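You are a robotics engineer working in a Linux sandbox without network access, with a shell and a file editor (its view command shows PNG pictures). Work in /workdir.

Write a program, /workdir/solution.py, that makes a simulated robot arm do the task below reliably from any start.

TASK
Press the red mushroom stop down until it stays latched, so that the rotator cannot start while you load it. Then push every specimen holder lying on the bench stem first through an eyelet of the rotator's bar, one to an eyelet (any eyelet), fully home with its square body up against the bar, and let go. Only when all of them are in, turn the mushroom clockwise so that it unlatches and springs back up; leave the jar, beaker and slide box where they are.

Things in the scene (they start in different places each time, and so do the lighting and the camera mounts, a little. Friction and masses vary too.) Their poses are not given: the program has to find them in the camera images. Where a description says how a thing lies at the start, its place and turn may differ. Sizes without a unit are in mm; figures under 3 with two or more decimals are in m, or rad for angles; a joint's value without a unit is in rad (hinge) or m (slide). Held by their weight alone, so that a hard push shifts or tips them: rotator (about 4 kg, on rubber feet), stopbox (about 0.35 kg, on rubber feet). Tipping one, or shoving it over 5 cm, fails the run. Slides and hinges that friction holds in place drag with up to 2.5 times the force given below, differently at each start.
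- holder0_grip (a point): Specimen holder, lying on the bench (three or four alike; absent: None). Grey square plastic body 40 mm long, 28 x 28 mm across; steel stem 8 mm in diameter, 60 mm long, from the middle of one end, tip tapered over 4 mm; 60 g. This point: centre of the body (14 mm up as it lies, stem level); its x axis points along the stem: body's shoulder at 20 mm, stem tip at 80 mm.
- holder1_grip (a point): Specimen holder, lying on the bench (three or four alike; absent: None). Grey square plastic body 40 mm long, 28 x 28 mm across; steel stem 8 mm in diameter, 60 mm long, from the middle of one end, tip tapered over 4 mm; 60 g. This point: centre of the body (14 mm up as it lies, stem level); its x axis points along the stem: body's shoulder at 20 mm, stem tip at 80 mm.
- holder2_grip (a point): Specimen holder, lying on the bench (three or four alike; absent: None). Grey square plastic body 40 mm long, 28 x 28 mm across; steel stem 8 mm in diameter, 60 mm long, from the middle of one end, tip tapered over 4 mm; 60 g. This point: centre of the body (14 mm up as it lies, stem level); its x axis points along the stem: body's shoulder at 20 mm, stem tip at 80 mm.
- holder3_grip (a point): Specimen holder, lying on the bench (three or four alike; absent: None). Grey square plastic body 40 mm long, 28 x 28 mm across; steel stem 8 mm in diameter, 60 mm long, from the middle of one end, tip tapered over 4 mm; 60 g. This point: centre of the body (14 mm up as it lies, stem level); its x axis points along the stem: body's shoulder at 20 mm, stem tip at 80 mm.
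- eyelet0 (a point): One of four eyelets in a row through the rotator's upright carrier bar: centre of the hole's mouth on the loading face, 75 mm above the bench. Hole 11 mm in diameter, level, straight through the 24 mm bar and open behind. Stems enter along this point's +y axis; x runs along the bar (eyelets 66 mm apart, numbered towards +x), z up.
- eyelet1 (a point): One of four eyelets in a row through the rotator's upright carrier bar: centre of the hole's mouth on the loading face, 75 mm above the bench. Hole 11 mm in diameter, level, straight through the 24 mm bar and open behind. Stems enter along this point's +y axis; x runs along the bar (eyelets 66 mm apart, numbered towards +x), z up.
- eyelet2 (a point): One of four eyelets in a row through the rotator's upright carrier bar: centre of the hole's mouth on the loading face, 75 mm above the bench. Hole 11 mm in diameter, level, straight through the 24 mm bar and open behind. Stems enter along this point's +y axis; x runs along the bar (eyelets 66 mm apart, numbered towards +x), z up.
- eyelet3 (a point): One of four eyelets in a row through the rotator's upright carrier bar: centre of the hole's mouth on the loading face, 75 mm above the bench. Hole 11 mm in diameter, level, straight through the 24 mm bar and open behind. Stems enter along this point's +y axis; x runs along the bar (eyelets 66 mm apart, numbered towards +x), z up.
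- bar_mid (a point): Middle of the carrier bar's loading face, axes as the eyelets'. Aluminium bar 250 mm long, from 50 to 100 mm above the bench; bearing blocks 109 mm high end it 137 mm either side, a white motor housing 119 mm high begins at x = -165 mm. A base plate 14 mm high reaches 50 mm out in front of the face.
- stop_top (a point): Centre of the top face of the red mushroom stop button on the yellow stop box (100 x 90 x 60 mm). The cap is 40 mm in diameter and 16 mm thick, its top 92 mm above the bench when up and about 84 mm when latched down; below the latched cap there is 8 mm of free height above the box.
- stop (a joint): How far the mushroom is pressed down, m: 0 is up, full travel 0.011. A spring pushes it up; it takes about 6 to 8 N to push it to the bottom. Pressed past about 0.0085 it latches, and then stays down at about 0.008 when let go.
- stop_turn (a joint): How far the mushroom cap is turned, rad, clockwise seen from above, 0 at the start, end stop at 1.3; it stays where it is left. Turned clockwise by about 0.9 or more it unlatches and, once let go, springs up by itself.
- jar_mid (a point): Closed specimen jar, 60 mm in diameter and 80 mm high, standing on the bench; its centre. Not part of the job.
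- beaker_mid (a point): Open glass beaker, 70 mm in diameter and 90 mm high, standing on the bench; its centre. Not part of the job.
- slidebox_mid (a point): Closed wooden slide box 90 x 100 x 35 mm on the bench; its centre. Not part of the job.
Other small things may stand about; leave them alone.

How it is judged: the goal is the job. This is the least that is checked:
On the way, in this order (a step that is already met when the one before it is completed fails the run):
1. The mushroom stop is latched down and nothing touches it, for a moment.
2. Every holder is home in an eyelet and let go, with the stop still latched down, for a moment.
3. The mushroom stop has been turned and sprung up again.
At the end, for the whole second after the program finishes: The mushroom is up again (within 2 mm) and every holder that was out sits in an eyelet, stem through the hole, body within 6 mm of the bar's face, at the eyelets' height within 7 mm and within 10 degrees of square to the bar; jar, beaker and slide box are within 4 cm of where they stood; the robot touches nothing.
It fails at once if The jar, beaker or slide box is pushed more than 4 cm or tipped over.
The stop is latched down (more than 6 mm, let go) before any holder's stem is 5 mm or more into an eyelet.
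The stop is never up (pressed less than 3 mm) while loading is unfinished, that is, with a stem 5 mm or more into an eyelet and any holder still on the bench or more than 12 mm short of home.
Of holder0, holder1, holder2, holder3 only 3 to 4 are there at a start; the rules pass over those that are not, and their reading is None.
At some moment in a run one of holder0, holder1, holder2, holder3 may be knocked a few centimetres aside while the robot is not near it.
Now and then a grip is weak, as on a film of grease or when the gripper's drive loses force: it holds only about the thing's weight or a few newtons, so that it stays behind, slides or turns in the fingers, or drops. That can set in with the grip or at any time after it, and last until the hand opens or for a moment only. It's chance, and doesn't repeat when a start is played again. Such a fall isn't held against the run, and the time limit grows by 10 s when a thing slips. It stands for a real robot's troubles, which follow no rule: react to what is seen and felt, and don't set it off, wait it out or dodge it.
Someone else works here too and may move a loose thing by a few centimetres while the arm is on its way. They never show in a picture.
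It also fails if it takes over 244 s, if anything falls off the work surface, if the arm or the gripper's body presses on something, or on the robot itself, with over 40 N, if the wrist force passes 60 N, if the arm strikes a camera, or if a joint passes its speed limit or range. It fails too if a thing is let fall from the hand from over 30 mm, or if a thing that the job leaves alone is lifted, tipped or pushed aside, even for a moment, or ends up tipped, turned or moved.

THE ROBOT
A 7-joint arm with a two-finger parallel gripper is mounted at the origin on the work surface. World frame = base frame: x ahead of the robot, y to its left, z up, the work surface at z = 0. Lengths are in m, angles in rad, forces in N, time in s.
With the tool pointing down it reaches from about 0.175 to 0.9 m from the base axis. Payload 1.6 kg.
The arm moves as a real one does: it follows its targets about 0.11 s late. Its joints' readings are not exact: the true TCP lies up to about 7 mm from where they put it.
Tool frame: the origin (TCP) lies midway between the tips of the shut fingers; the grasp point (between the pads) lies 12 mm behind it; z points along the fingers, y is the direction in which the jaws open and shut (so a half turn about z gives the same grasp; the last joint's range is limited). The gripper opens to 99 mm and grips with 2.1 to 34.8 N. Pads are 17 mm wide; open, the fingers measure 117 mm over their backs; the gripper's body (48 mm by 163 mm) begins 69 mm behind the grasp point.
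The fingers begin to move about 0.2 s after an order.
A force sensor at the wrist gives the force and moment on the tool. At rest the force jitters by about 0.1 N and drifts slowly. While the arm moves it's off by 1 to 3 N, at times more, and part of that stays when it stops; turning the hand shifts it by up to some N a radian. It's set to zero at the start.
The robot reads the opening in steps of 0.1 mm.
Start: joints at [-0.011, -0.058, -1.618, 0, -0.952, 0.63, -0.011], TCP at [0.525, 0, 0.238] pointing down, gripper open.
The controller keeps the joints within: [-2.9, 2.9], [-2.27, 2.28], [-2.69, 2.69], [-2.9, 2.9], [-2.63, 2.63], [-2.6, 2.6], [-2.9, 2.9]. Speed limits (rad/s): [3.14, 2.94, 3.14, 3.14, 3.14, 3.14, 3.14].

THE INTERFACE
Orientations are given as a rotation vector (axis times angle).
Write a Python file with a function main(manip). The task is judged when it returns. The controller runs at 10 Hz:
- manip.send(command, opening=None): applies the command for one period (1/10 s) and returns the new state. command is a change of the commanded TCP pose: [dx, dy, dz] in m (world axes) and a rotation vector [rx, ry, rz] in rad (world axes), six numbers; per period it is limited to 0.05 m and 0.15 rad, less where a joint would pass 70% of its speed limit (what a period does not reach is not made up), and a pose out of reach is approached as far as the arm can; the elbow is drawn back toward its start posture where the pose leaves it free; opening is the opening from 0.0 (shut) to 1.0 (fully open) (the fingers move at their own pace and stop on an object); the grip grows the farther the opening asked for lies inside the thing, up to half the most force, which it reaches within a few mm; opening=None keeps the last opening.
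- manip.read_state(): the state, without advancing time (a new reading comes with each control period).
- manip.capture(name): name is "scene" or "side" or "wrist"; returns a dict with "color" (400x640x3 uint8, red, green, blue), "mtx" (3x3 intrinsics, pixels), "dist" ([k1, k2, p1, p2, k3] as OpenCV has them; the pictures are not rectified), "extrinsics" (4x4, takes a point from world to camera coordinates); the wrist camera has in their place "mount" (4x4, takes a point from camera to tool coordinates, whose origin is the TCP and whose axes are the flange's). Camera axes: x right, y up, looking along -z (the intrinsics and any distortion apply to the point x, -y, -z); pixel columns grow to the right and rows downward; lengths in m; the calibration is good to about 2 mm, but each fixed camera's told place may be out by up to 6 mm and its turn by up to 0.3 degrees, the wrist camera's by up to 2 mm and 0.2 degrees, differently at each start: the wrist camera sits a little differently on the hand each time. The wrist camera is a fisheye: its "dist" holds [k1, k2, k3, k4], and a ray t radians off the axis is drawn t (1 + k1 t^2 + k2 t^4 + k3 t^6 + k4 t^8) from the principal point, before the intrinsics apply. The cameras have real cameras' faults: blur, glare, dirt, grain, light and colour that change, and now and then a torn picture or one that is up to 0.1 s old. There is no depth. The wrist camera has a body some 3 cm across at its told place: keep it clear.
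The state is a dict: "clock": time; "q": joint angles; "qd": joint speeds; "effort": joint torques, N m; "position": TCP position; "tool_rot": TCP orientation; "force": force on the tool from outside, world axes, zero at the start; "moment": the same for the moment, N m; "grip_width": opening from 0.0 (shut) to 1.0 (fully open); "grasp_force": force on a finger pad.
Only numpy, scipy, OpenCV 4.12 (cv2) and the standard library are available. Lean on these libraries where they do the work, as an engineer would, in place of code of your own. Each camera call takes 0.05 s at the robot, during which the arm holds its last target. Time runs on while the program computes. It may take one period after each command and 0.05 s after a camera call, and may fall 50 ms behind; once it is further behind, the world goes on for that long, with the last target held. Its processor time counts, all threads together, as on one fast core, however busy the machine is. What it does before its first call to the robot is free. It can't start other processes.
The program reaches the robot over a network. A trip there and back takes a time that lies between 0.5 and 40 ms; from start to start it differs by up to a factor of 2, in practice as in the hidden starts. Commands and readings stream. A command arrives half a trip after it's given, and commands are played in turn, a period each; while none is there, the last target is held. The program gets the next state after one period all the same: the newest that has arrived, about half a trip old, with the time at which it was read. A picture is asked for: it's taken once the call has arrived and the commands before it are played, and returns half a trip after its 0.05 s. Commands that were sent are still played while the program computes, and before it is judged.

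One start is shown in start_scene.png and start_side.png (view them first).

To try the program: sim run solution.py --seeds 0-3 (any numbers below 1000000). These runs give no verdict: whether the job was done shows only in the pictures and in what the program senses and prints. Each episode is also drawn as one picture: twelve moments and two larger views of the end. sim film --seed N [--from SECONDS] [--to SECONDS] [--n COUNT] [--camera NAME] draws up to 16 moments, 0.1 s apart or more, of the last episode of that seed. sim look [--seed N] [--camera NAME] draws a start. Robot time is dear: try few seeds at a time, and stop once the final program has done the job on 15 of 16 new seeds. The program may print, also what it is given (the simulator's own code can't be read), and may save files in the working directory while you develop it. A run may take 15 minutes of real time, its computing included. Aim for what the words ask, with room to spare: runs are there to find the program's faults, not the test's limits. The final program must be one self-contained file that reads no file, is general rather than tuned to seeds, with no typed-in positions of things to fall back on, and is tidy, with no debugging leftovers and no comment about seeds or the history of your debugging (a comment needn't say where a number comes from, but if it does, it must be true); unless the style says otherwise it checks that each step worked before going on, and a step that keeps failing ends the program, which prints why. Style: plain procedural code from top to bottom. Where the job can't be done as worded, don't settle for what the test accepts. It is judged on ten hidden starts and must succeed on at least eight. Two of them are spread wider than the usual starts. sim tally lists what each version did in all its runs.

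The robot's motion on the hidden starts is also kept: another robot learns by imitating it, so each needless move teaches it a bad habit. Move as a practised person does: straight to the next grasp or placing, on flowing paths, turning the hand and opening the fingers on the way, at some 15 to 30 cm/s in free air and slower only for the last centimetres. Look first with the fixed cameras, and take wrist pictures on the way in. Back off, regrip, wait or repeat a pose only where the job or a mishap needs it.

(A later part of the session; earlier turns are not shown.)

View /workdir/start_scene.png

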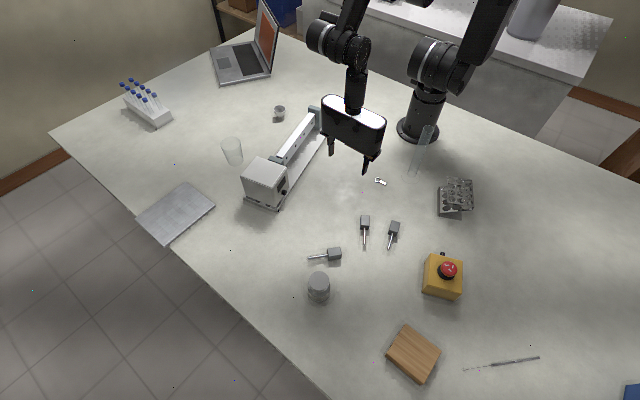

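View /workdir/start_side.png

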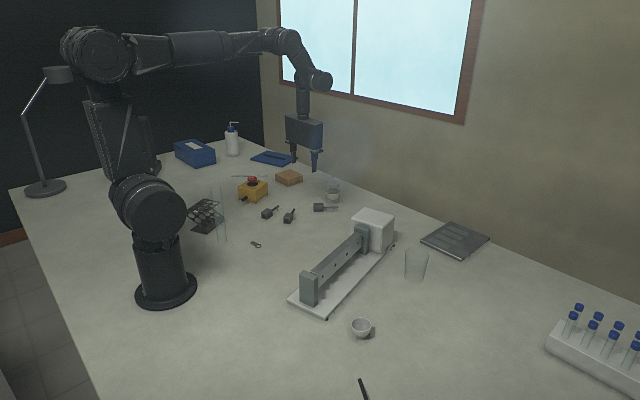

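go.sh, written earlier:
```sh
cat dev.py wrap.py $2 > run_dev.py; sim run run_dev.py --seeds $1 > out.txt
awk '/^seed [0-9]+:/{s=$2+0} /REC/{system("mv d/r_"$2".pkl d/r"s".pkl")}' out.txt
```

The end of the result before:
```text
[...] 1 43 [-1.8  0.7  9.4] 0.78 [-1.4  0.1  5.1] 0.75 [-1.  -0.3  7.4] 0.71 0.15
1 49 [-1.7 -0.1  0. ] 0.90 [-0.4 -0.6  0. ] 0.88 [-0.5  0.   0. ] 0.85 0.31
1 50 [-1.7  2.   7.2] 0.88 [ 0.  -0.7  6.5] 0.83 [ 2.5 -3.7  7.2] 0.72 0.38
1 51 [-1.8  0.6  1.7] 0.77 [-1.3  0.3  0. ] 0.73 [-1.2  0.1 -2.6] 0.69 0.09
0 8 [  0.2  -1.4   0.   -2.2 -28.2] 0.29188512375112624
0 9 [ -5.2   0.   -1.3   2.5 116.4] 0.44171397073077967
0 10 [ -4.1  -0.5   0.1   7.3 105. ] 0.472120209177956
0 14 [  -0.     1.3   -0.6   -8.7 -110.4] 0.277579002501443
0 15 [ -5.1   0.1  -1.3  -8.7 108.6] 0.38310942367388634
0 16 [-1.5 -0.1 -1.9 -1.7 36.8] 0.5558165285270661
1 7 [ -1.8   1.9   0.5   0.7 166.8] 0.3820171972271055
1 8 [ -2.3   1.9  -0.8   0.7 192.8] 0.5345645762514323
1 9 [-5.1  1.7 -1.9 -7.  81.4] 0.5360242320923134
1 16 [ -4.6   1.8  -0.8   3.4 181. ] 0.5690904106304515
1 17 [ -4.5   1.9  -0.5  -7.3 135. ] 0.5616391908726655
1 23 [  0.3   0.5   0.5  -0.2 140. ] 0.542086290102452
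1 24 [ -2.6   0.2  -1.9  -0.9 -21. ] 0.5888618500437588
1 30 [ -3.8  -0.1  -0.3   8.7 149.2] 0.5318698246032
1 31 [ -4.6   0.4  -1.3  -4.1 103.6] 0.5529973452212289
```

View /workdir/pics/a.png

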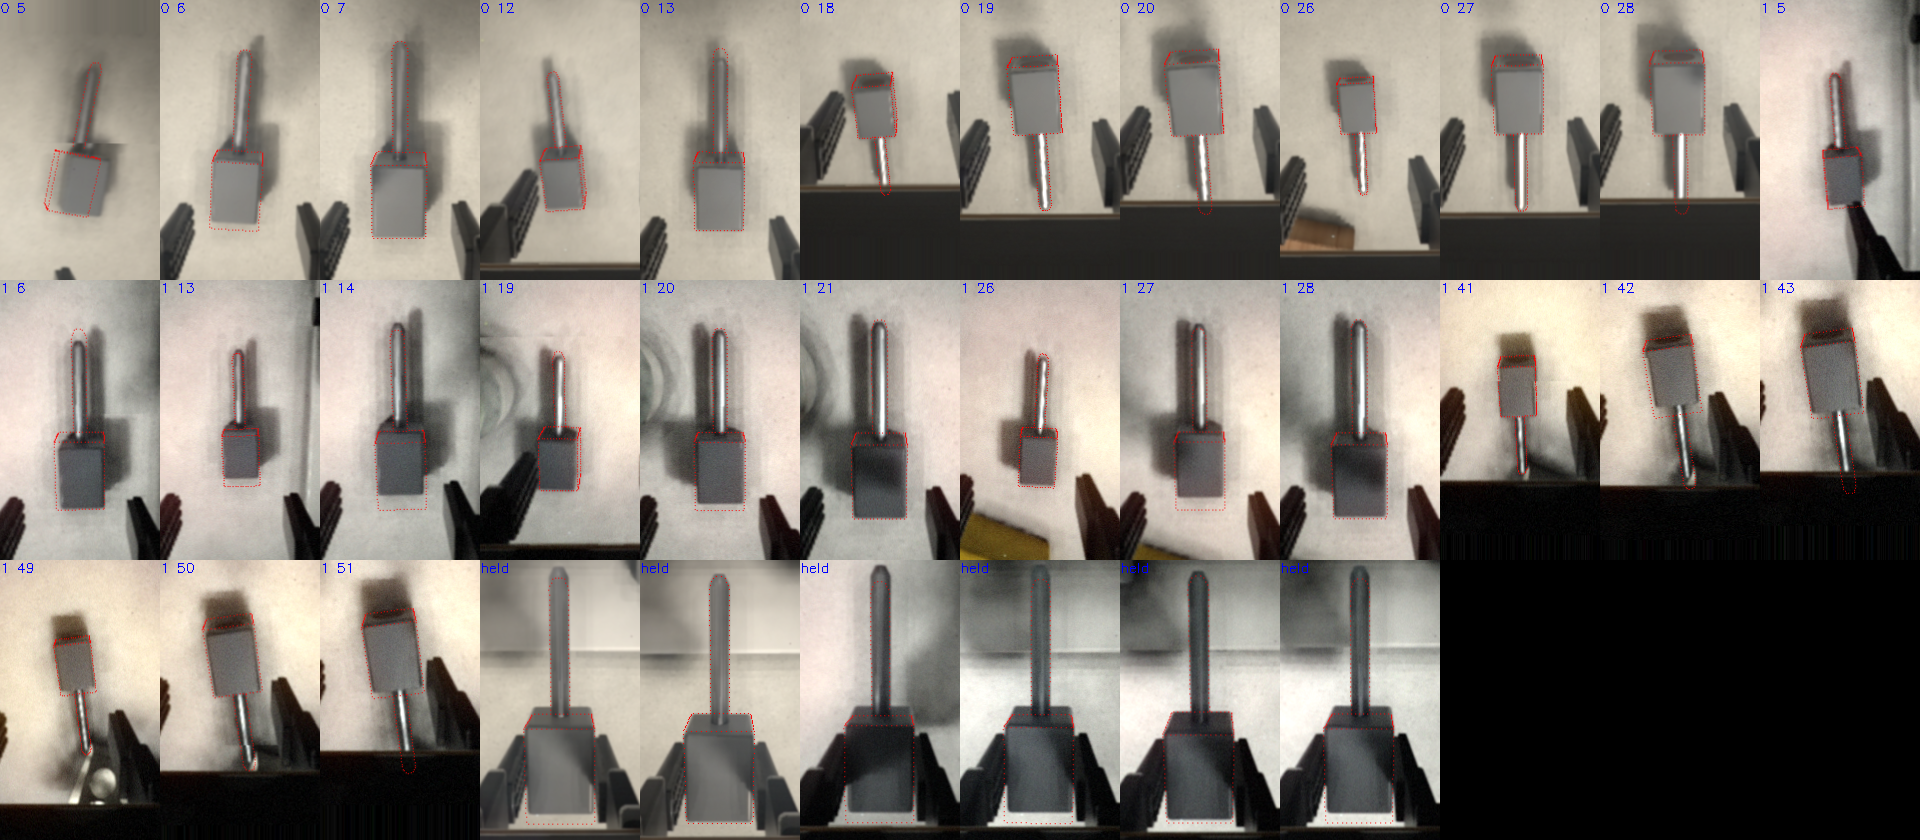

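```bash
cd /workdir; python3 - <<'E'
s=open('dev.py').read()
a=s.index('    normals = step[:, ::-1]');b=s.index('def match')
s=s[:a]+'''    drawn_length = np.linalg.norm(step, axis=1)
    normals = step[:, ::-1] * [-1, 1] / drawn_length[:, None]
    share = np.sqrt(drawn_length) / counts[edge]        # the root lets short edges have a say
    weights = np.einsum("pk,pe->pke", normals * share[:, None], edge[:, None] == np.arange(len(counts)))
    return dict(points=points, normals=normals, is_rim=is_rim, on_rim=is_rim[edge],
                weights=np.float32(weights.reshape(-1, len(counts)) / share.sum()))


'''+s[b:]
s=s.replace("return box_outline(HOLDER[0], eye","return box_outline(BODY[0], eye").replace("HOLDER[:1]","BODY").replace("HOLDER[0]","BODY[0]")
a=s.index('HOLDER = MM');b=s.index('HALF_BODY,')
s=s[:a]+"BODY = MM * np.array([[(-19.6, -13.6, -13.6), (19.6, 13.6, 13.6)]])     # as its rounded edges look\n"+s[b:]
a=s.index('    model = holder_model(view, origin, 0.005)');b=s.index('def fit_seated')
s=s[:a]+'''    across = make_model(view, origin, crosswise_outline, BODY, 0.002)
    pose, score = refine(view, across, origin, [0.0005, 0, 0.0008, 0, 0.015], [20, 0, 3, 0, 12], 3)
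    return refine(view, holder_model(view, pose), pose, [0, 0.0002, 0, 0, 0], 20, 2, BOTH)[0], score


'''+s[b:]
s=s.replace('def rotator_outline','''def crosswise_outline(eye):
    """The holder's edges that run square to its stem: they show how far it has slid or tipped."""
    return [(a, b, is_rim) for a, b, is_rim in holder_outline(eye) if abs(a[1] - b[1]) > 0.003]


def rotator_outline''')
a=s.index('    pose, score = refine(view, make_model(view, home');b=s.index('    TRACE("seated"')
s=s[:a]+'''    pose, score = refine(view, make_model(view, home, crosswise_outline, BODY, 0.002),
                         home - [0, 0.012, 0, 0, 0], [0.001, 0.0004, 0, 0, 0], [2, 42, 0, 0, 0])
'''+s[b:]
open('dev.py','w').write(s)
E
sed -i 's/for f in (-1,0,1)/for f in (0,)/' t5.py; cat >> t5.py <<'E'
  L2=[]
  for s,k,R,e in ((0,11,[.551,-.226,0,2.952,0],3),(0,17,[.551,-.226,0,2.952,0],2),(1,18,[.426,-.242,0,-2.91,0],2)):
    v=V(s,k);R,_=track_rotator(v,np.array(R),.005);g,sc=fit_seated(v,R,e);print(g,sc)
    im=br(v['color']);im[v['clear']==0,2]=160;u=relative(v,frame(R));p=np.r_[EYELETS[e]-[0,.02+g,.004],np.pi/2,-.12]
    im=cv2.resize(im,None,fx=2,fy=2)
    for x in np.r_[project(u['P']@frame(p),holder_model(u,p,.002)['points']),project(u['P'],make_model(u,np.zeros(5),rotator_outline,ROTATOR,.003)['points'])]:cv2.circle(im,tuple(np.round(x*2+.5).astype(int).tolist()),1,(255,0,0))
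    L2.append(im[:,300:940])
  mos(L2,3,'b')
E
python3 t5.py
```

View /workdir/pics/b.png

```text
0 5 [ 1.3 -7.8 50. ] 0.54 -0.15
0 6 [-0.2  0.2 -4.8] 0.71 -0.00
0 7 [0.5 0.1 0. ] 0.72 0.03
0 12 [-0.6 -1.1 17.3] 0.72 0.22
0 13 [ 0.5 -0.9  2.9] 0.78 0.06
0 18 [-0.2 -0.2  7.4] 0.64 -0.15
0 19 [-0.4  0.  -2.9] 0.81 -0.15
0 20 [ 0.  -0.2  4.3] 0.68 -0.15
0 26 [  0.    0.4 -12. ] 0.80 0.05
0 27 [-0.2  1.   2.6] 0.70 -0.15
0 28 [-0.4  0.2 12. ] 0.64 -0.15
1 5 [-1.4 -1.9 -9.1] 0.74 0.20
1 6 [-1.8 -1.1 -1.7] 0.76 -0.02
1 13 [-1.3 -1.6 12. ] 0.80 0.39
1 14 [-0.7 -0.1  4.3] 0.88 0.24
1 19 [4.8 5.1 7.2] 0.82 0.47
1 20 [0.6 0.6 2.6] 0.97 0.59
1 21 [0.1 0.  4.3] 0.97 0.57
1 26 [  0.1   0.1 -10.3] 0.84 0.45
1 27 [-0.4  0.5  0.3] 0.88 0.49
1 28 [-0.6  0.6  2.9] 0.97 0.50
1 41 [ -0.6   0.5 -26.7] 0.84 0.07
1 42 [ 1.6 -2.4  7.4] 0.78 0.47
1 43 [-0.9  0.  12. ] 0.74 0.30
1 49 [-0.1 -0.7  2.6] 0.88 0.67
1 50 [ 0.2 -1.1  5.5] 0.83 0.53
1 51 [-1.   0.   5.5] 0.73 0.30
0 8 [  0.5  -0.6   0.8   0.  -30. ] 0.46040065959095955
0 9 [-0.7 -0.4 -0.8  0.  -3.6] 0.4820486530661583
0 10 [-1.  -0.4 -1.3  0.  20.4] 0.6277897581458092
0 14 [ -1.8   0.5  -2.6   0.  -59.4] 0.4660382989794016
0 15 [ -1.2  -0.2  -1.6   0.  -69. ] 0.51794208958745
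0 16 [-0.7 -0.1 -0.8  0.  36. ] 0.5917119830846786
1 7 [ -3.3   1.4  -2.1   0.  -20.4] 0.4998118653893471
1 8 [ -3.9   1.4  -2.2   0.  -11.4] 0.5810796320438385
1 9 [-3.4  1.4  1.8  0.  75. ] 0.5754570700228214
1 16 [-0.9  1.4 -1.9  0.   5.4] 0.6143554076552391
1 17 [-0.5  1.3 -1.3  0.  21. ] 0.6031847819685936
1 23 [-1.   0.3 -0.8  0.  -9. ] 0.6551773771643639
1 24 [ -1.3   0.   -1.3   0.  -59.4] 0.6853269711136818
1 30 [ -0.8   0.1  -1.6   0.  -11.4] 0.6434435546398163
1 31 [ -1.2  -0.2  -1.9   0.  -54.6] 0.6755101531744003
0.0007999999999999986 0.22158492878079414
0.0009824000000000013 0.2346768330782652
0.005926400000000002 0.28404074534773827
```

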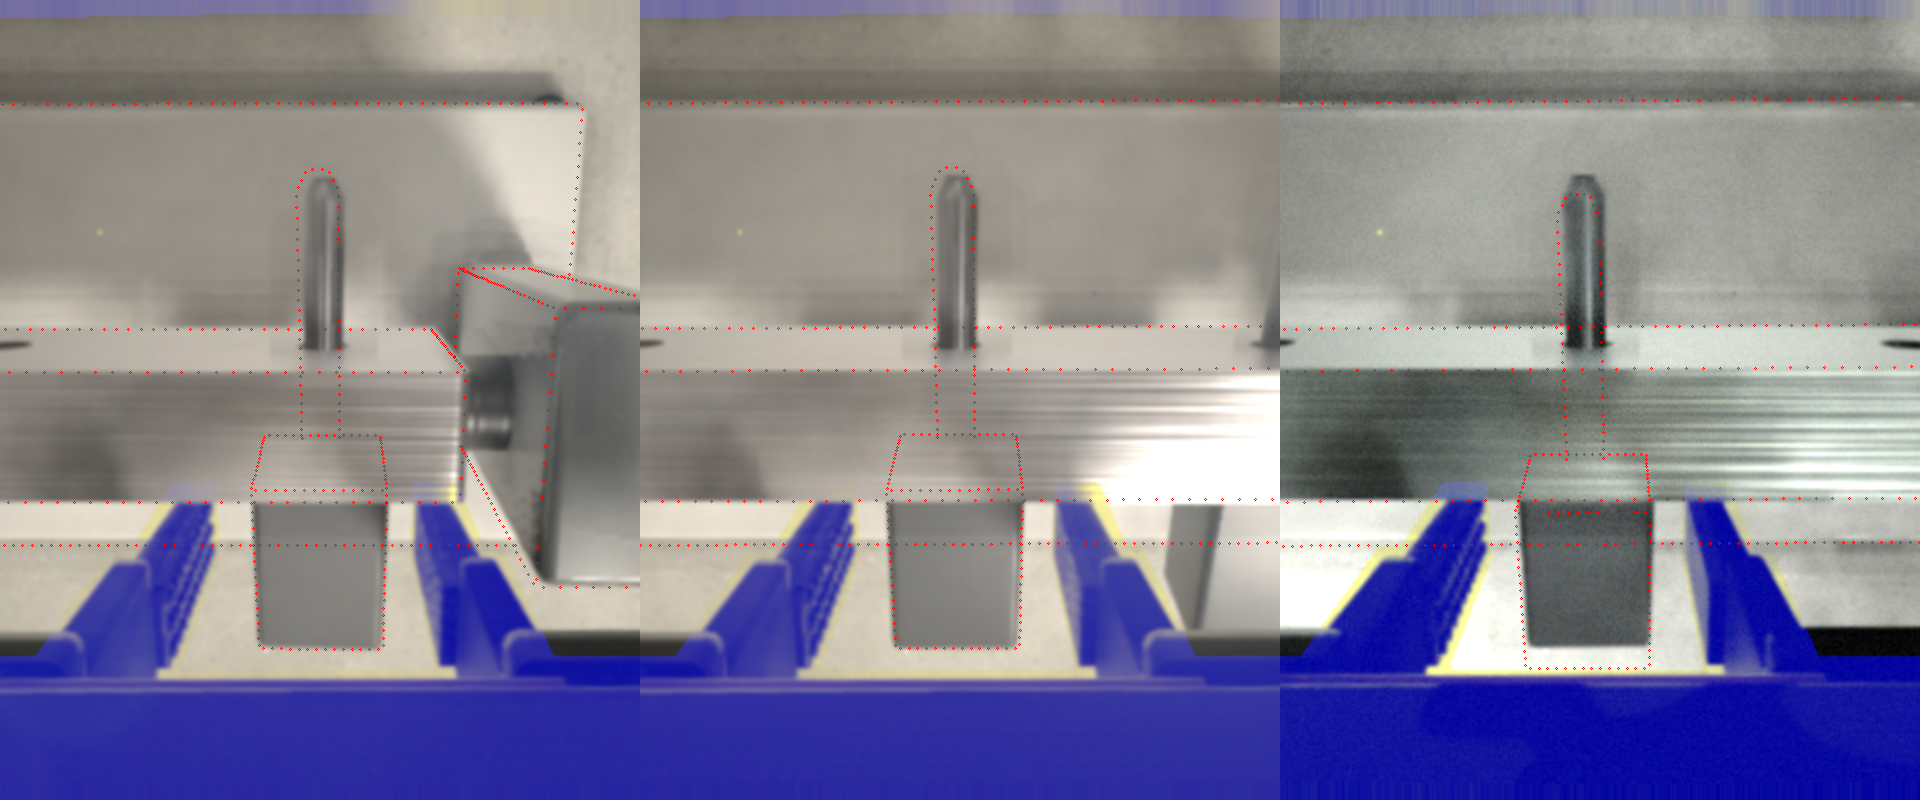

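```bash
cd /workdir; sed -i 's/(-16, side \* inner, -89), (16, side \* (inner + 34), -75)/(-22, side * (inner + 1), -89), (22, side * (inner + 32), -75)/' dev.py; cat > t6.py <<'E'
from v import *
import t1
co=crosswise_outline
F=[(V(s,k),0) for s,ks in ((0,(9,10,15,16)),(1,(8,9,16,17,23,24,30,31))) for k in ks]
log,pics=pickle.load(open('d/probe.pkl','rb'))
for j,(t,s,c,_) in enumerate(pics):
    if t in('lifted','b17','b12','b7'):F.append((make_view('wrist',c,t1.tool(s),.028),0 if j<14 else np.pi))
for rim in (0,1):
  for knee in (.02,.06,.2):
    o=[]
    dev.crosswise_outline=(lambda e:[x for x in co(e) if x[2]]) if rim else co
    for v,fl in F:
        v['edges']['fine']=edge_field(v['log'],knee)*v['clear'][...,None]
        N=np.eye(4);N[:3,:3]=(POINTING_DOWN*Rotation.from_euler('z',fl)).as_matrix();N[2,3]=-.006
        p,sc=fit_held(v,v['tool']@N);o.append(np.r_[p*1e3,sc])
    o=np.array(o);print(rim,knee);print(o[:,4].round());print(o[:,2].round(1));print(o[:,1].round(1));print(o[:,5].round(2))
E
python3 t6.py
```

```text
0 0.02
[  -4.   24.  -65.   36.  -11.  101.   -4.   25.  -11.  -60.   -5.  -60.  -39.  135.  150.   55. -111. -111. -110. -111.]
[-0.8 -1.3 -1.6 -0.8 -2.2 -3.2 -1.4 -0.3 -0.5 -1.1 -1.3 -1.9 -3.2 -3.2 -2.6 -3.2 -3.2 -3.2 -3.2 -3.2]
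[-0.1 -0.4 -0.2 -0.1  1.4  1.4  1.4  1.4 -0.2 -0.1  0.2 -0.2 -1.2 -1.  -1.  -1.   0.8  0.8  0.9  0.8]
[0.54 0.7  0.6  0.67 0.7  0.66 0.73 0.69 0.75 0.75 0.73 0.74 0.46 0.57 0.55 0.59 0.54 0.51 0.5  0.52]
0 0.06
[  -4.   15.  -69.   36.  -14.  101.  -11.   21.  -10.  -60.  -11.  -55.  -26.  145.  150.  176. -110. -105. -105. -105.]
[-0.8 -1.3 -1.6 -0.8 -2.6 -3.2 -2.2 -1.3 -1.  -1.3 -1.6 -1.9 -3.2 -3.2 -2.9 -1.9 -3.2 -3.2 -3.2 -3.2]
[-0.4 -0.4 -0.2 -0.1  1.4  1.4  1.4  1.4 -0.1  0.   0.2 -0.2 -1.  -0.9 -0.9 -0.9  0.8  0.8  0.9  0.8]
[0.37 0.5  0.42 0.49 0.54 0.51 0.57 0.52 0.59 0.6  0.57 0.58 0.33 0.44 0.43 0.41 0.41 0.39 0.39 0.39]
0 0.2
[   5.   20.  -69.   36.   -4.  106.  -10.   50.  -14.   41.  -11.  -56.  -26.  150.  150.  155. -109. -109. -109. -109.]
[-1.3 -1.3 -1.6 -0.8 -2.9 -3.2 -2.1 -2.9 -1.3 -0.8 -2.2 -2.4 -3.2 -2.9 -2.9 -2.6 -3.2 -3.2 -3.2 -3.2]
[-0.4 -0.4 -0.1 -0.1  1.4  1.4  1.4  1.4  0.3  0.2  0.2 -0.2 -1.  -0.9 -0.8 -0.9  0.8  0.8  0.9  0.8]
[0.18 0.26 0.21 0.26 0.31 0.3  0.33 0.32 0.35 0.37 0.33 0.34 0.18 0.26 0.25 0.23 0.24 0.22 0.22 0.22]
1 0.02
[ 179.   60.  179.  120.  111.  170.  174.  174.   60.   81.  145.   89.  136.  150.  150.  150. -150. -156. -150. -150.]
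[ 2.9 -0.6  3.2  1.1 -0.5 -1.   2.6  2.9  0.   0.6  1.3 -0.5 -2.7 -2.6 -2.6 -2.6 -2.4 -0.8 -2.4 -2.4]
[ 0.1 -0.4  0.2  0.   1.4  1.6  1.6  1.6  0.6  0.2  0.5  0.  -1.  -1.  -1.  -1.   0.9  1.1  1.   0.9]
[0.55 0.76 0.62 0.78 0.76 0.73 0.76 0.77 0.83 0.83 0.76 0.81 0.45 0.76 0.77 0.75 0.63 0.6  0.6  0.62]
1 0.06
[ 179.   60.  150.  150.  175.  155.  166.  174.   54.  150.  145.  136.  145.  150.  150.  150. -136. -156. -156. -156.]
[ 3.2 -0.6  2.1  2.1  1.3 -2.1  1.9  2.9 -0.3  2.1  1.3  1.1 -2.4 -2.9 -2.9 -2.9 -1.9 -0.8 -0.8 -0.8]
[ 0.  -0.4  0.   0.   1.6  1.6  1.6  1.6  0.4  0.3  0.5  0.  -0.9 -0.9 -0.9 -0.9  0.9  1.1  1.1  1. ]
[0.41 0.58 0.45 0.6  0.62 0.59 0.62 0.63 0.69 0.71 0.63 0.69 0.35 0.61 0.6  0.58 0.5  0.48 0.48 0.48]
1 0.2
[ 154.  154.  150.  150.  184.  155.  184.  174.  150.  150.  166.  166.  150.  150.  150.  150. -156. -156. -156. -156.]
[ 2.1  2.2  2.1  2.1  1.3 -2.1  2.7  2.9  2.1  2.1  2.1  2.1 -2.4 -2.9 -2.9 -2.9 -0.8 -0.8 -0.8 -0.8]
[ 0.  -0.1  0.   0.   1.6  1.7  1.6  1.6  0.6  0.4  0.   0.1 -0.8 -0.9 -0.8 -0.9  1.   1.1  1.1  1.1]
[0.22 0.33 0.24 0.34 0.39 0.38 0.39 0.4  0.45 0.48 0.4  0.45 0.2  0.36 0.35 0.33 0.3  0.28 0.28 0.28]
```

```bash
cd /workdir; cat > t7.py <<'E'
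exec(open('t6.py').read().split('for rim')[0])
L=[]
for j,x in ((1,-.001),(3,-.0005),(9,-.001),(13,-.003),(16,-.002),(19,-.002)):
    v,fl=F[j];N=np.eye(4);N[:3,:3]=(POINTING_DOWN*Rotation.from_euler('z',fl)).as_matrix();N[2,3]=-.006
    u=relative(v,v['tool']@N);p=np.array([x,0,-.001,0,0])
    im=br(v['color']);im[v['clear']==0,2]=130;im=cv2.resize(im[60:350,266:346],None,fx=4,fy=4,interpolation=cv2.INTER_CUBIC)
    for q in project(u['P']@frame(p),holder_model(u,p,.002)['points']):cv2.circle(im,tuple(np.round((q-[266,60])*4+1.5).astype(int).tolist()),1,(255,0,0))
    L.append(im)
    if j in(1,16):
      for d in ([0]*5,[.001,0,0,0,0],[0,0,.001,0,0],[0,0,0,0,.1]):print([round(project(u['P']@frame(p+d),(a+b)/2)[1],1) for a,b,r in co(u['eye'])])
mos(L,6,'a')
E
python3 t7.py
```

View /workdir/pics/a.png

```text
[np.float64(216.1), np.float64(324.6), np.float64(236.4), np.float64(77.0)]
[np.float64(214.1), np.float64(322.5), np.float64(234.0), np.float64(74.2)]
[np.float64(216.7), np.float64(326.0), np.float64(237.3), np.float64(76.7)]
[np.float64(217.9), np.float64(324.2), np.float64(231.7), np.float64(79.7)]
[np.float64(209.9), np.float64(229.2), np.float64(318.3), np.float64(410.3)]
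[np.float64(212.0), np.float64(231.6), np.float64(320.4), np.float64(412.0)]
[np.float64(210.5), np.float64(230.0), np.float64(319.6), np.float64(412.0)]
[np.float64(208.5), np.float64(234.4), np.float64(318.2), np.float64(397.0)]
```

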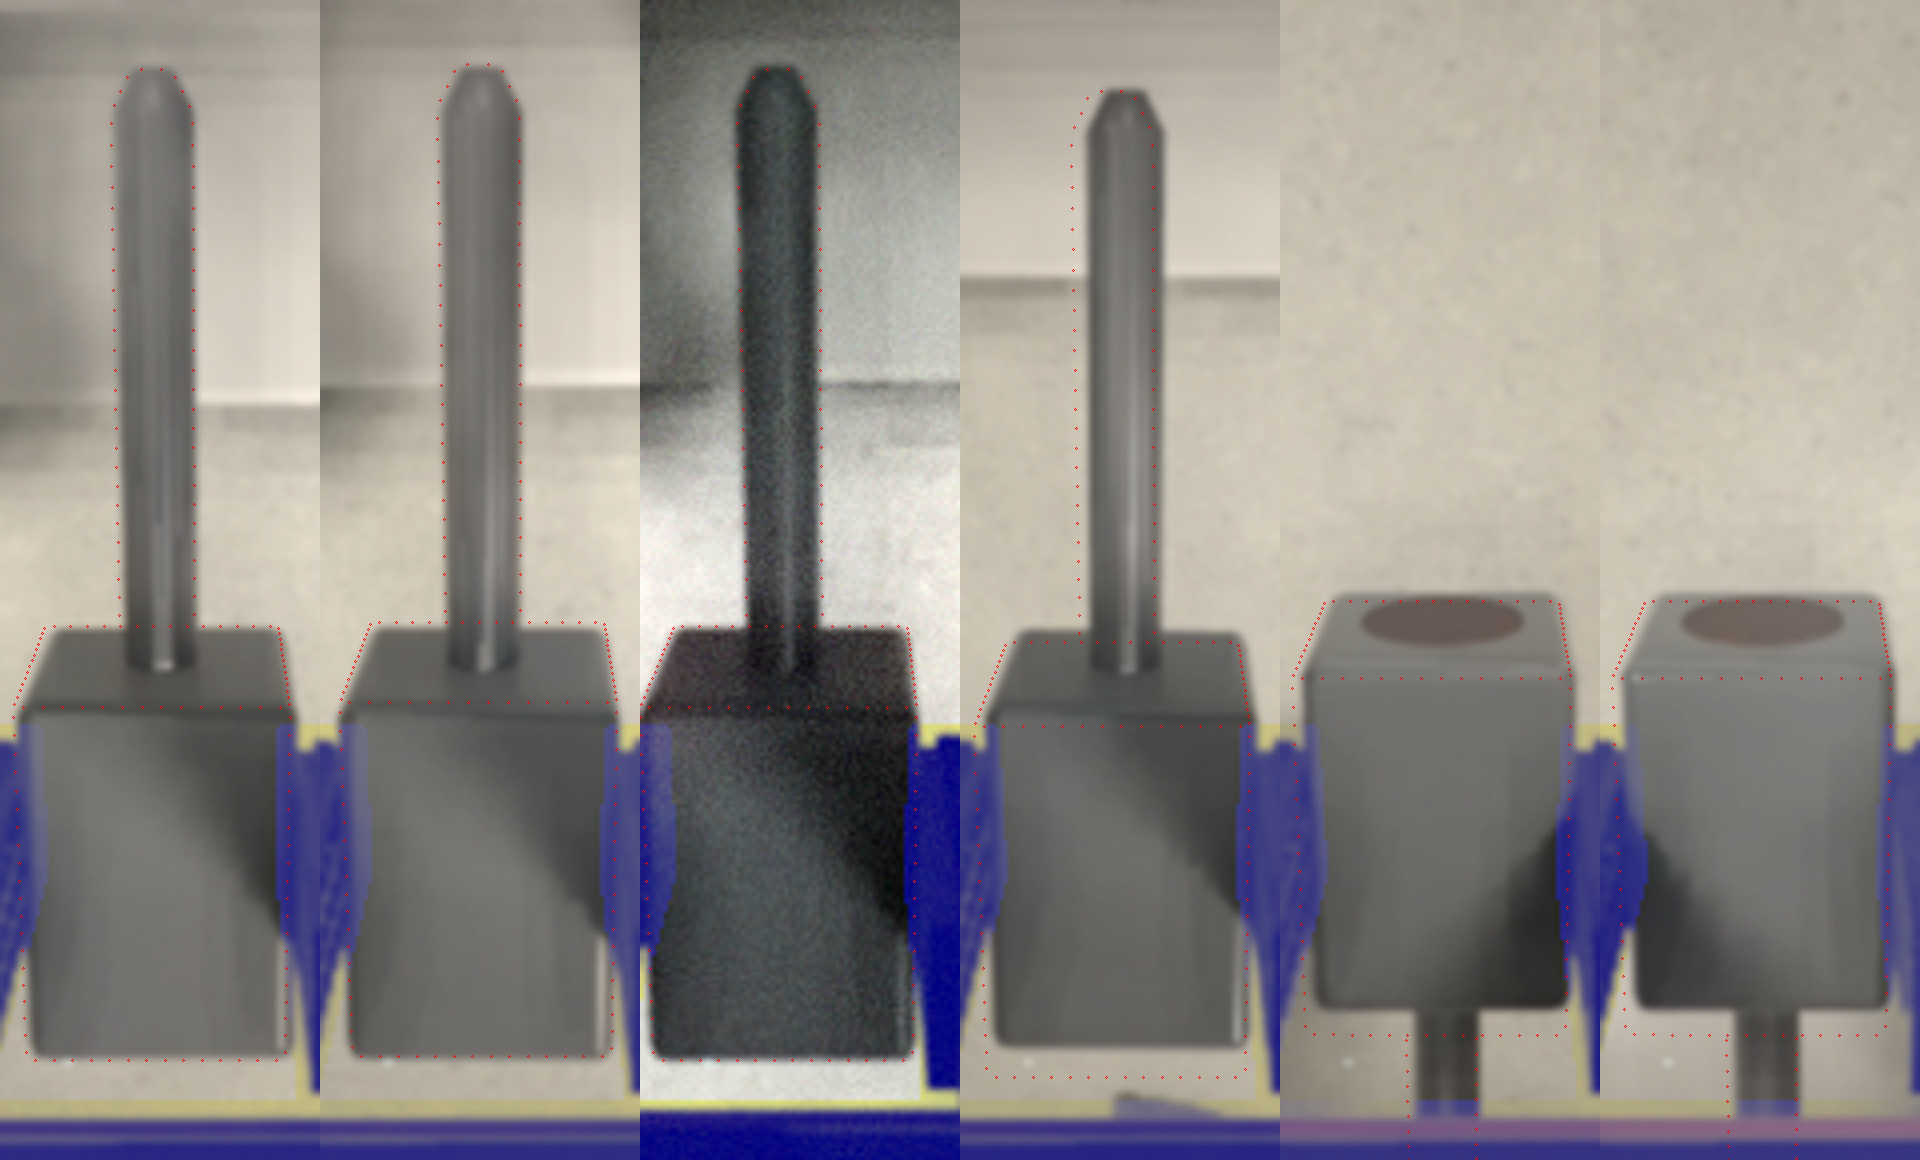

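```bash
cd /workdir; cat > t8.py <<'E'
from v import *
import t1
from u import load
G=pickle.load(open('d/G.pkl','rb'));O=pickle.load(open('d/t1.pkl','rb'))
res={}
for i in range(48):
    d=load(i);v=make_view('wrist',d['wrist'][0],t1.tool(d['s']),.099);v=blank_out(v,frame(O[i][0]),ROTATOR[:4])
    for name,E in dict(band=v['edges']['fine'],plain=edge_field(v['log'],.03)*v['clear'][...,None]).items():
        u=dict(v,edges=dict(v['edges'],fine=E));r=res.setdefault(name,[[],[],[],[]])
        for p in G[i]:
            if sample(v['clear'],project(v['P']@frame(p),holder_model(v,p)['points'])[None]).mean()>.95:
                q,s=track_holder(u,p);r[0].append(np.r_[q,s,i]);r[2].append(max(track_holder(u,q+[0,0,0,a,0])[1] for a in(1.57,3.14,-1.57)))
                f,s2=max((fit_holder(u,b) for b in holder_blobs(u) if distance(b,q)<.04),key=lambda f:f[1],default=(q*0,0));r[3].append(distance(f,q)>.002)
        for b in holder_blobs(u):
            if all(distance(b,p[:3]+.03*heading(p[3]))>.07 for p in G[i]) and apply(np.linalg.inv(frame(O[i][0])),b)[1]<0:r[1].append(fit_holder(u,b)[1])
for k,r in res.items():print(k,np.percentile(np.array(r[0])[:,5],[0,2,5,50]),np.percentile(r[1],[50,95,100]),np.percentile(r[2],[50,95,100]),np.sum(r[3]),len(r[3]))
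a,b=[np.array(r[0]) for r in res.values()];m=np.linalg.norm((a-b)[:,:2],axis=1)>.002;print(np.c_[(a-b)[m][:,:4],a[m,5:]])
E
OMP_NUM_THREADS=1 python3 t8.py
```

```text
band [0.438 0.536 0.612 0.755] [0.292 0.464 0.548] [0.478 0.639 0.729] 18 127
plain [0.439 0.611 0.621 0.771] [0.333 0.515 0.655] [0.499 0.659 0.791] 22 127
[[-0.001 -0.002  0.     0.02   0.605 15.   ]
 [-0.001 -0.003  0.    -0.027  0.537 23.   ]
 [-0.001  0.002  0.     0.003  0.754 30.   ]
 [-0.003  0.002  0.     0.     0.535 31.   ]
 [ 0.001 -0.002  0.    -0.001  0.658 34.   ]]
```

```bash
cd /workdir; python3 - <<'E'
s=open('dev.py').read()
def rep(a,b,n=1):
    global s
    assert a in s,a
    s=s.replace(a,b)
def cut(a,b,new):
    global s
    i=s.index(a);j=s.index(b,i) if b else len(s);s=s[:i]+new+s[j:]
rep('edges = dict(fine=edge_field(log - 0.7','edges = dict(fine=edge_field(log, 0.02),\n                     sharp=edge_field(log - 0.7')
rep('BOTH = ("fine", "hue")','BOTH = ("sharp", "hue")                      # the wrist edges that shadows fool least');s=s.replace('BOTH','NO_SHADOW')
rep('wrist=0.2)','wrist=0.52)')
cut('    pose, _ = refine(view, holder_model(view, pose, 0.008)','def fit_holder','''    pose, _ = refine(view, holder_model(view, pose, 0.008), pose, [0.0012, 0.0012, 0, 0.025, 0],
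                     [10, 10, 0, 8, 0], 1, NO_SHADOW)
    # The body alone looks much the same at each quarter turn.
    turned = pose + np.outer(range(4), [0, 0, 0, np.pi / 2, 0])
    return max((refine(view, holder_model(view, guess), guess, [0.0008, 0.0008, 0, 0.016, 0], 3, 3,
                       NO_SHADOW) for guess in turned), key=lambda fit: fit[1])


''')
rep('''        return 0.0
    rim =''','''        return 0.0
    if view["name"] == "wrist":
        return max(match(view, model, pose[None], NO_SHADOW)[0] - DOUBT["wrist"], -0.15)
    rim =''')
rep('''            pose, _ = fit_holder(view, point)
''','''            if box_gap(apply(to_rotator, [point]), ROTATOR[4]) == 0:
                point = back_project(view, project(view["P"], point), ROTATOR[4, 1, 2] + HALF_BODY)
            pose, _ = fit_holder(view, point)
''')
rep('''    found = []
    for view in views:''','''    found, to_rotator = [], np.linalg.inv(frame(rotator))
    for view in views:''')
rep("if (apply(np.linalg.inv(frame(rotator)), point)[1] > 0","if (apply(to_rotator, point)[1] > 0")
rep("if sure > 0.04 * len(views):","if sure > min(0.05 * len(views), 0.12):")
rep("def find_holders(views, rotator, near=None, within=0.1):","def find_holders(views, rotator, loaded, near=None, within=0.12):")
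rep('''    views = [blank_out(view, frame(rotator), ROTATOR[:4]) for view in views]''','''    views = [blank_out(view, frame(rotator), tall_parts(loaded)) for view in views]''')
cut('def box_gap','def cruise_height','')
rep('def gripper_boxes','''def box_gap(points, box):
    """Smallest distance, seen from above, from the points to a box."""
    return np.linalg.norm((points - np.clip(points, *box))[:, :2], axis=1).min()


def tall_parts(loaded):
    """Boxes around the rotator above its plate and around the holders in the loaded eyelets."""
    return [*ROTATOR[:4], *(EYELETS[eyelet] + LOADED_BODY for eyelet in loaded)]


def gripper_boxes''')
rep('HALF_BODY, SHOULDER, TIP','LOADED_BODY = MM * np.array([(-15, -44, -21), (15, 0, 13)])             # from its eyelet\nHALF_BODY, SHOULDER, TIP')
cut('    across = make_model','def find_cap','''    across = make_model(view, origin, crosswise_outline, BODY, 0.002)
    pose, score = refine(view, across, origin, [0.0005, 0, 0.001, 0, 0.025], [24, 0, 2, 0, 14], 3)
    pose, _ = refine(view, holder_model(view, pose), pose, [0, 0.0002, 0, 0, 0], 20, 2, NO_SHADOW)
    return pose, score


def fit_seated(view, rotator, eyelet):
    """How far a released holder's shoulder is from the bar's face, and the match."""
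    bar_top = ROTATOR[:1] * [1, 1, 0] + ROTATOR[0, 1] * UP
    view = relative(blank_out(view, frame(rotator), bar_top), frame(rotator))
    # Let go, the body sags until the stem bears on both ends of the hole.
    home = np.r_[EYELETS[eyelet] - [0, SHOULDER, 0.004], np.pi / 2, -0.12]
    poses = home + grid([0.0005, 0.0004, 0, 0.015, 0], [4, 45, 0, 3, 0]) - [0, 0.016, 0, 0, 0]
    poses[:, 2] += (home[1] - poses[:, 1]) * home[4]
    scores = match(view, holder_model(view, home), poses)
    TRACE("seated", (poses[scores.argmax()] - home) * 1000, scores.max())
    return home[1] - poses[scores.argmax(), 1], scores.max()


''')
cut('def play(','def at_height','''def play(leave=0, guard=14.0, while_true=None):
    """Play the queue until leave periods remain.

    On a bump above guard newtons, or once while_true fails, stop short and return False.
    """
    unloaded = force()
    while len(arm["queue"]) > leave:
        change, arm["queue"] = arm["queue"][0], arm["queue"][1:]
        step(change)
        push = force() - unloaded
        unloaded += 0.1 * push          # the sensor's offset wanders as the hand moves and turns
        if np.linalg.norm(push) > guard:
            TRACE("BUMP", push)
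            arm["queue"] = arm["queue"][:0]
            step(hand() - arm["target"] + np.r_[MM * push / np.linalg.norm(push), 0])
            step()
            return False
        if while_true and not while_true():
            arm["queue"] = np.outer([0.6, 0.3], change)
            play()
            return False
    return True


def play_freely(leave=0):
    if not play(leave):
        give_up("the hand ran into something on its way")


''')
cut('SEARCH = ','\n\n','''# Where to aim in turn (along the bar, up) if the tip meets the face; a slipping stem usually droops.
SEARCH = MM * np.array([(0, 0), (0, 4), (3.5, 0), (-3.5, 0), (0, -4)])''')
cut('def grasp_pose','def facing_bar','''def grasp_pose(holder, flip, height):
    """The hand's pose over a holder, at a height above whatever the holder lies on."""
    return np.r_[holder[:2], holder[2] - HALF_BODY + height, reachable_yaw(holder, holder[3] + flip)]


''')
rep('def choose_next(holders, rotator, free):','def choose_next(holders, rotator, loaded):')
rep('    mouths = [load_pose','    free = [eyelet for eyelet in range(len(EYELETS)) if eyelet not in loaded]\n    mouths = [load_pose')
rep('place == 0 and len(free) == len(EYELETS)','place == 0 and not loaded')
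rep('return index, free[','return holders[index], free[')
cut('def hover_over_holder',None,'''def hover_over_holder(holder, flip, rotator, loaded):
    """Come down over a holder, steering by the wrist camera; returns while still on the move.

    Gives the holder's pose, or None if it is not there, and the flip.
    """
    travel(grasp_pose(holder, flip, HOVER_HEIGHT), cruise_height(holder, rotator))
    arm["opening"] = HOLDER_OPENING
    for leave in (5, 2, 0, 0, 0):
        play_freely(leave)
        view = look("wrist")
        seen, score = track_holder(view, holder)
        TRACE("holder", leave, (seen - holder) * 1000, score)
        if score < DOUBT["wrist"] + 0.03:
            if leave > 2:
                continue                # the picture may be torn or stale; another follows
            nearby = find_holders([view], rotator, loaded, [holder], 0.08)
            if nearby:
                seen = min(nearby, key=lambda pose: distance(pose, holder))
            elif leave or score < DOUBT["wrist"] - 0.07:
                continue
        error, holder = distance(seen, holder) + 0.03 * abs(wrap(seen[3] - holder[3])), seen
        if wrist_room(grasp_pose(holder, flip, 0)) < -0.05:
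            flip = np.pi - flip
        plan(grasp_pose(holder, flip, HOVER_HEIGHT))
        if leave <= 2 and error < 0.010:
            return holder, flip
    return None, flip


def is_cramped(holder, rotator, loaded):
    """Whether the gripper's body would come down on the rotator in grasping this holder."""
    body = grid([0.012, 0.0082, 0, 0, 0], [2, 10, 0, 0, 0])[:, :3]
    body = apply(np.linalg.inv(frame(rotator)) @ frame(holder), body)
    return min(box_gap(body, box) for box in tall_parts(loaded)) < 0.002


def draw_out(holder, rotator):
    """Rake a holder away from the rotator with the fingertips, the hand's narrow side to the bar."""
    body = apply(np.linalg.inv(frame(rotator)) @ frame(holder), corners(BODY[0]))
    along = body[:, 0].mean()
    beside = [box for box in ROTATOR[:4] if box[0, 0] - 0.085 < along < box[1, 0] + 0.085]
    out = max([-body[:, 1].max() - 0.014] + [0.027 - box[0, 1] for box in beside])
    flip = min((0, np.pi), key=lambda f: abs(load_pose(rotator, 0, f)[3] - goal()[3]))
    arm["opening"] = 0.016
    travel(facing_bar(rotator, along, out, 0.018, flip), 0.07)
    if play(guard=8.0):
        plan(facing_bar(rotator, along, 0.118, 0.018, flip), speed=0.08)
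        play()


def is_holding():
    return abs(grip_width() - 2 * HALF_BODY) < 0.003


def held_offset(view, flip):
    """The held holder's offset from a perfect grasp, or None if it has tipped or gone."""
    nominal = np.eye(4)
    nominal[:3, :3] = (POINTING_DOWN * Rotation.from_euler("z", flip)).as_matrix()
    nominal[2, 3] = GRIP_HEIGHT - HALF_BODY
    offset, score = fit_held(view, view["tool"] @ nominal)
    TRACE("held", flip, offset * 1000, score, grip_width(), arm["state"]["grasp_force"])
    return offset if is_holding() and score > 0.35 and abs(offset[4]) < 0.2 else None


def check_grip(flip):
    """A wrist view and the held holder's offset in it; a bad finding gets a second look."""
    for _ in range(2):
        view = look("wrist")
        offset = held_offset(view, flip)
        if offset is not None:
            break
    return view, offset


def set_down(pose, flip):
    """Lay the held holder on the bench and let go.

    The hand comes down backwards, so that a hanging stem drags on the bench and levels out.
    """
    travel(pose + np.r_[0.04 * heading(pose[3] + flip) + 0.075 * UP, 0], max(goal()[2], 0.085))
    play(leave=2)
    plan(pose, speed=0.08)
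    play(guard=10.0)
    set_fingers(HOLDER_OPENING)


def push_in(start, inward, flip, offset):
    """Push the stem in from the stand-off, giving way sideways; returns how deep the tip got."""
    length = TIP - SHOULDER
    unloaded, slid = force(), None
    aside = start - arm["target"]
    aside[:3] -= (aside[:3] @ inward) * inward
    while is_holding():
        depth = (arm["target"] - start)[:3] @ inward - STAND_OFF
        push = force() - unloaded
        against = -push @ inward
        TRACE("  in", depth * 1000, ((hand() - start)[:3] @ inward - STAND_OFF) * 1000, against, push @ np.cross(inward, UP), push[2], arm["state"]["grasp_force"])
        if against > (3.0 if depth > length - 0.002 else 6.0) or depth > length + 0.007:
            break
        if depth > 0.009 and slid is None:
            # A weak grip lets a holder that misses the hole slide back with no force to speak of.
            now = check_grip(flip)[1]
            slid = depth if now is None else offset[0] - now[0]
            if slid > 0.004:
                break
        sideways = push + against * inward
        sideways *= max(0.0, 1 - 1.0 / max(np.linalg.norm(sideways), 1e-6))
        stride = np.interp(depth / MM, [-8, -4, 5, 14, 44, 57], [4, 2, 2, 8, 8, 1.5]) * MM
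        if depth > -0.005 and np.linalg.norm(aside[:3]) > MM:
            stride = 0.0
        step(0.7 * aside + np.r_[stride * inward + np.clip(0.0002 * sideways, -0.0006, 0.0006), 0])
        aside *= 0.3
    depth = (hand() - start)[:3] @ inward - STAND_OFF
    step(np.r_[((hand() - arm["target"])[:3] @ inward + 0.0004) * inward, 0])      # ease the push
    return depth


def insert(rotator, eyelet, flip, aims):
    """From the stand-off, aim the held holder at its eyelet and push it home."""
    for along, up in aims:
        step()
        step()
        arm["target"] = hand()
        view, offset = check_grip(flip)
        if offset is None:
            return False
        if not flip:
            # The jaws centre the holder, so where it seems off to one side, the camera is.
            view = relative(view, frame(np.r_[offset[1] * heading(hand()[3] + np.pi / 2), 0, 0]))
            arm["camera_offset"] -= offset[1]
            rotator[:] = track_rotator(view, rotator, 0.012)
        inward = heading(rotator[3] + np.pi / 2)
        start = load_pose(rotator, eyelet, flip)
        start[:3] += along * heading(rotator[3]) + up * UP - offset[0] * inward
        depth = push_in(start, inward, flip, offset)
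        TRACE("depth", depth)
        if depth > TIP - SHOULDER - 0.008 or depth > BAR_DEPTH and not is_holding():
            return True
        plan(start, speed=0.1)
        play()
    return False


def let_go(rotator, eyelet):
    """Open the fingers and see that the holder sits against the bar; push it on if it is short."""
    inward = np.r_[heading(rotator[3] + np.pi / 2), 0]
    for _ in range(3):
        set_fingers(HOLDER_OPENING)
        for _ in range(2):
            view = look("wrist")
            gap, score = fit_seated(view, track_rotator(view, rotator, 0.005), eyelet)
            if score > 0.2 and gap < 0.004:
                return True
            step()
        if score <= 0.2:
            return False
        sagged = facing_bar(rotator, EYELETS[eyelet, 0], SHOULDER + gap, LOAD_HEIGHT - 0.003, 0)
        plan(np.r_[sagged[:3], goal()[3]])
        play()
        set_fingers(0.0)
        plan(goal() + (gap + 0.002) * (inward + [0, 0, 0.12, 0]), speed=0.02)
        play(guard=5.0)
    give_up("a holder does not stay home in its eyelet")


def resting_place(holder, flip, rotator, others):
    """Where to lay the held holder for a fresh grip: level, clear of the others, and close by."""
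    along = np.clip(apply(np.linalg.inv(frame(rotator)), hand()[:3])[0], -0.04, 0.04)
    places = [facing_bar(rotator, x, 0.18, GRIP_HEIGHT, flip) for x in (along, -0.08, 0.06)]
    clear = [place for place in places if all(
        distance(place[:3] + 0.04 * heading(place[3] + flip), other[:3] + 0.03 * heading(other[3])) > 0.11
        for other in others)]
    if not rests_on_plate(holder, rotator):
        clear.append(grasp_pose(holder, flip, GRIP_HEIGHT))
    return min(clear or places,
               key=lambda place: np.linalg.norm((place - hand()) * [1, 1, 0, METRES_PER_RADIAN]))


def rests_on_plate(holder, rotator):
    """Whether the holder lies partly on the rotator's base plate, and so not level."""
    axis = np.outer(np.linspace(-SHOULDER, TIP - 0.003, 10), [1, 0, 0])
    return box_gap(apply(np.linalg.inv(frame(rotator)) @ frame(holder), axis), ROTATOR[4]) == 0


def carry(rotator, eyelet, flip):
    """Lift the holder and take it to the stand-off, as long as it stays put in the fingers."""
    end = load_pose(rotator, eyelet, flip)
    travel(end, cruise_height(end, rotator))
    if not play(len(arm["queue"]) - 6, while_true=is_holding):
        return False
    firm = check_grip(flip)[1] is not None
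    return play(while_true=lambda: firm and is_holding())


def load_holder(holder, flip, rotator, eyelet, loaded, others, aims):
    """From above a holder, take it to an eyelet; returns what went wrong, or None."""
    if is_cramped(holder, rotator, loaded):
        draw_out(holder, rotator)
        return "the holder lay too close to the rotator to be gripped"
    plan(grasp_pose(holder, flip, GRIP_HEIGHT), overlap=3, speed=0.1)
    if not play(guard=6.0):
        return "the fingers met something on the way down"
    set_fingers(0.0)
    if not is_holding():
        set_fingers(HOLDER_OPENING)
        return "the fingers missed the holder's body"
    if rests_on_plate(holder, rotator):
        trouble = "the holder lay askew on the rotator's base plate"
    elif not carry(rotator, eyelet, flip):
        trouble = "the holder slipped on the way"
    elif not insert(rotator, eyelet, flip, aims):
        trouble = "the holder slipped at the eyelet or would not go in"
    else:
        return None if let_go(rotator, eyelet) else "the holder is not in its eyelet"
    if is_holding():
        set_down(resting_place(holder, flip, rotator, others), flip)
    elif set_fingers(0.0) > STEM_RADIUS:
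        set_down(resting_place(holder, flip, rotator, others), flip)
    return trouble


def update_holders(expected, views, rotator, loaded, anywhere):
    """Where the holders on the bench lie now; one that is out of sight keeps its old pose."""
    seen = find_holders(views, rotator, loaded, None if anywhere else expected)
    unseen = sorted(expected, key=lambda old: -min((distance(old, new) for new in seen), default=0))
    return (seen + unseen[:max(0, len(expected) - len(seen))])[:len(EYELETS) - len(loaded)]


def load_all(holders, rotator):
    loaded, mishaps = [], 0
    while holders:
        chosen, eyelet, flip = choose_next(holders, rotator, loaded)
        TRACE("next", chosen, eyelet, flip, len(holders))
        holder, flip = hover_over_holder(chosen, flip, rotator, loaded)
        if holder is None:
            trouble = "a holder is not where it was seen"
            if mishaps and len(loaded) + len(holders) > FEWEST_HOLDERS:
                holders = [pose for pose in holders if pose is not chosen]
        else:
            others = sorted(holders, key=lambda pose: distance(pose, holder))[1:]
            trouble = load_holder(holder, flip, rotator, eyelet, loaded, others,
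                                  SEARCH if mishaps else SEARCH[:2])
            holders = others + [np.r_[hand()[:2], HALF_BODY, hand()[3] + flip, 0]] * bool(trouble)
        if trouble:
            mishaps += 1
            if mishaps > 5:
                give_up(trouble)
            print("Trying again:", trouble)
            arm["opening"] = HOLDER_OPENING
            plan(at_height(goal(), 0.15))
            play_freely()
            step()
            views = [look(name) for name in ("scene", "side", "wrist")]
            holders = update_holders(holders, views, rotator, loaded, anywhere=True)
        else:
            loaded.append(eyelet)
            mishaps = 0
            if len(loaded) < len(EYELETS):
                views = [look(name) for name in ("scene", "side")]
                holders = update_holders(holders, views, rotator, loaded, anywhere=not holders)
    if len(loaded) < FEWEST_HOLDERS:
        give_up(f"only {len(loaded)} holders could be found")


def main(manip):
    arm.update(manip=manip, state=manip.read_state(), queue=np.zeros((0, 4)), opening=FULL_OPENING,
               droop=DROOP, camera_offset=0.0)
    arm["target"] = hand()
    try:
        views = [look(name) for name in ("scene", "side", "wrist")]
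        cap = find_cap(views[0], CAP_UP) or find_cap(views[1], CAP_UP) or give_up("no stop in sight")
        rotator = track_rotator(views[2], find_rotator(views)[0], 0.012)
        holders = update_holders([], views, rotator, [], anywhere=True)
        TRACE("start", rotator, len(holders))
        cap = latch_stop(cap[0])
        load_all(holders, rotator)
        release_stop(cap, rotator)
        print("Done: all holders are loaded and the stop is released.")
    except RuntimeError as reason:
        print("Stopped:", reason)
''')
rep('''    if is_holding():
        set_down(resting_place(holder, flip, rotator, others), flip)
    elif set_fingers(0.0) > STEM_RADIUS:
''','''    if is_holding() or set_fingers(0.0) > STEM_RADIUS:
''')
rep('''< 0.003:
            break
''','''< 0.003:
            break
    return grip_width()
''')
rep('and wait for them."""','and wait for them; returns the width they reach."""')
cut('DROOP_LEVER = ','def give_up','DROOP, DROOP_LEVER = 0.0063, 0.16\n\narm = {}\n\n\n')
rep('FULL_OPENING = 0.099','FEWEST_HOLDERS = 3\nFULL_OPENING = 0.099')
rep('; also says if eyelets were seen','');rep('return pose, False','return pose');rep(', 0], seen',', 0]');rep('''    seen = scores.max() > 0.1
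    if seen:''','    if scores.max() > 0.1:')
open('dev.py','w').write(s)
E
time bash go.sh 1-4; cat out.txt
```

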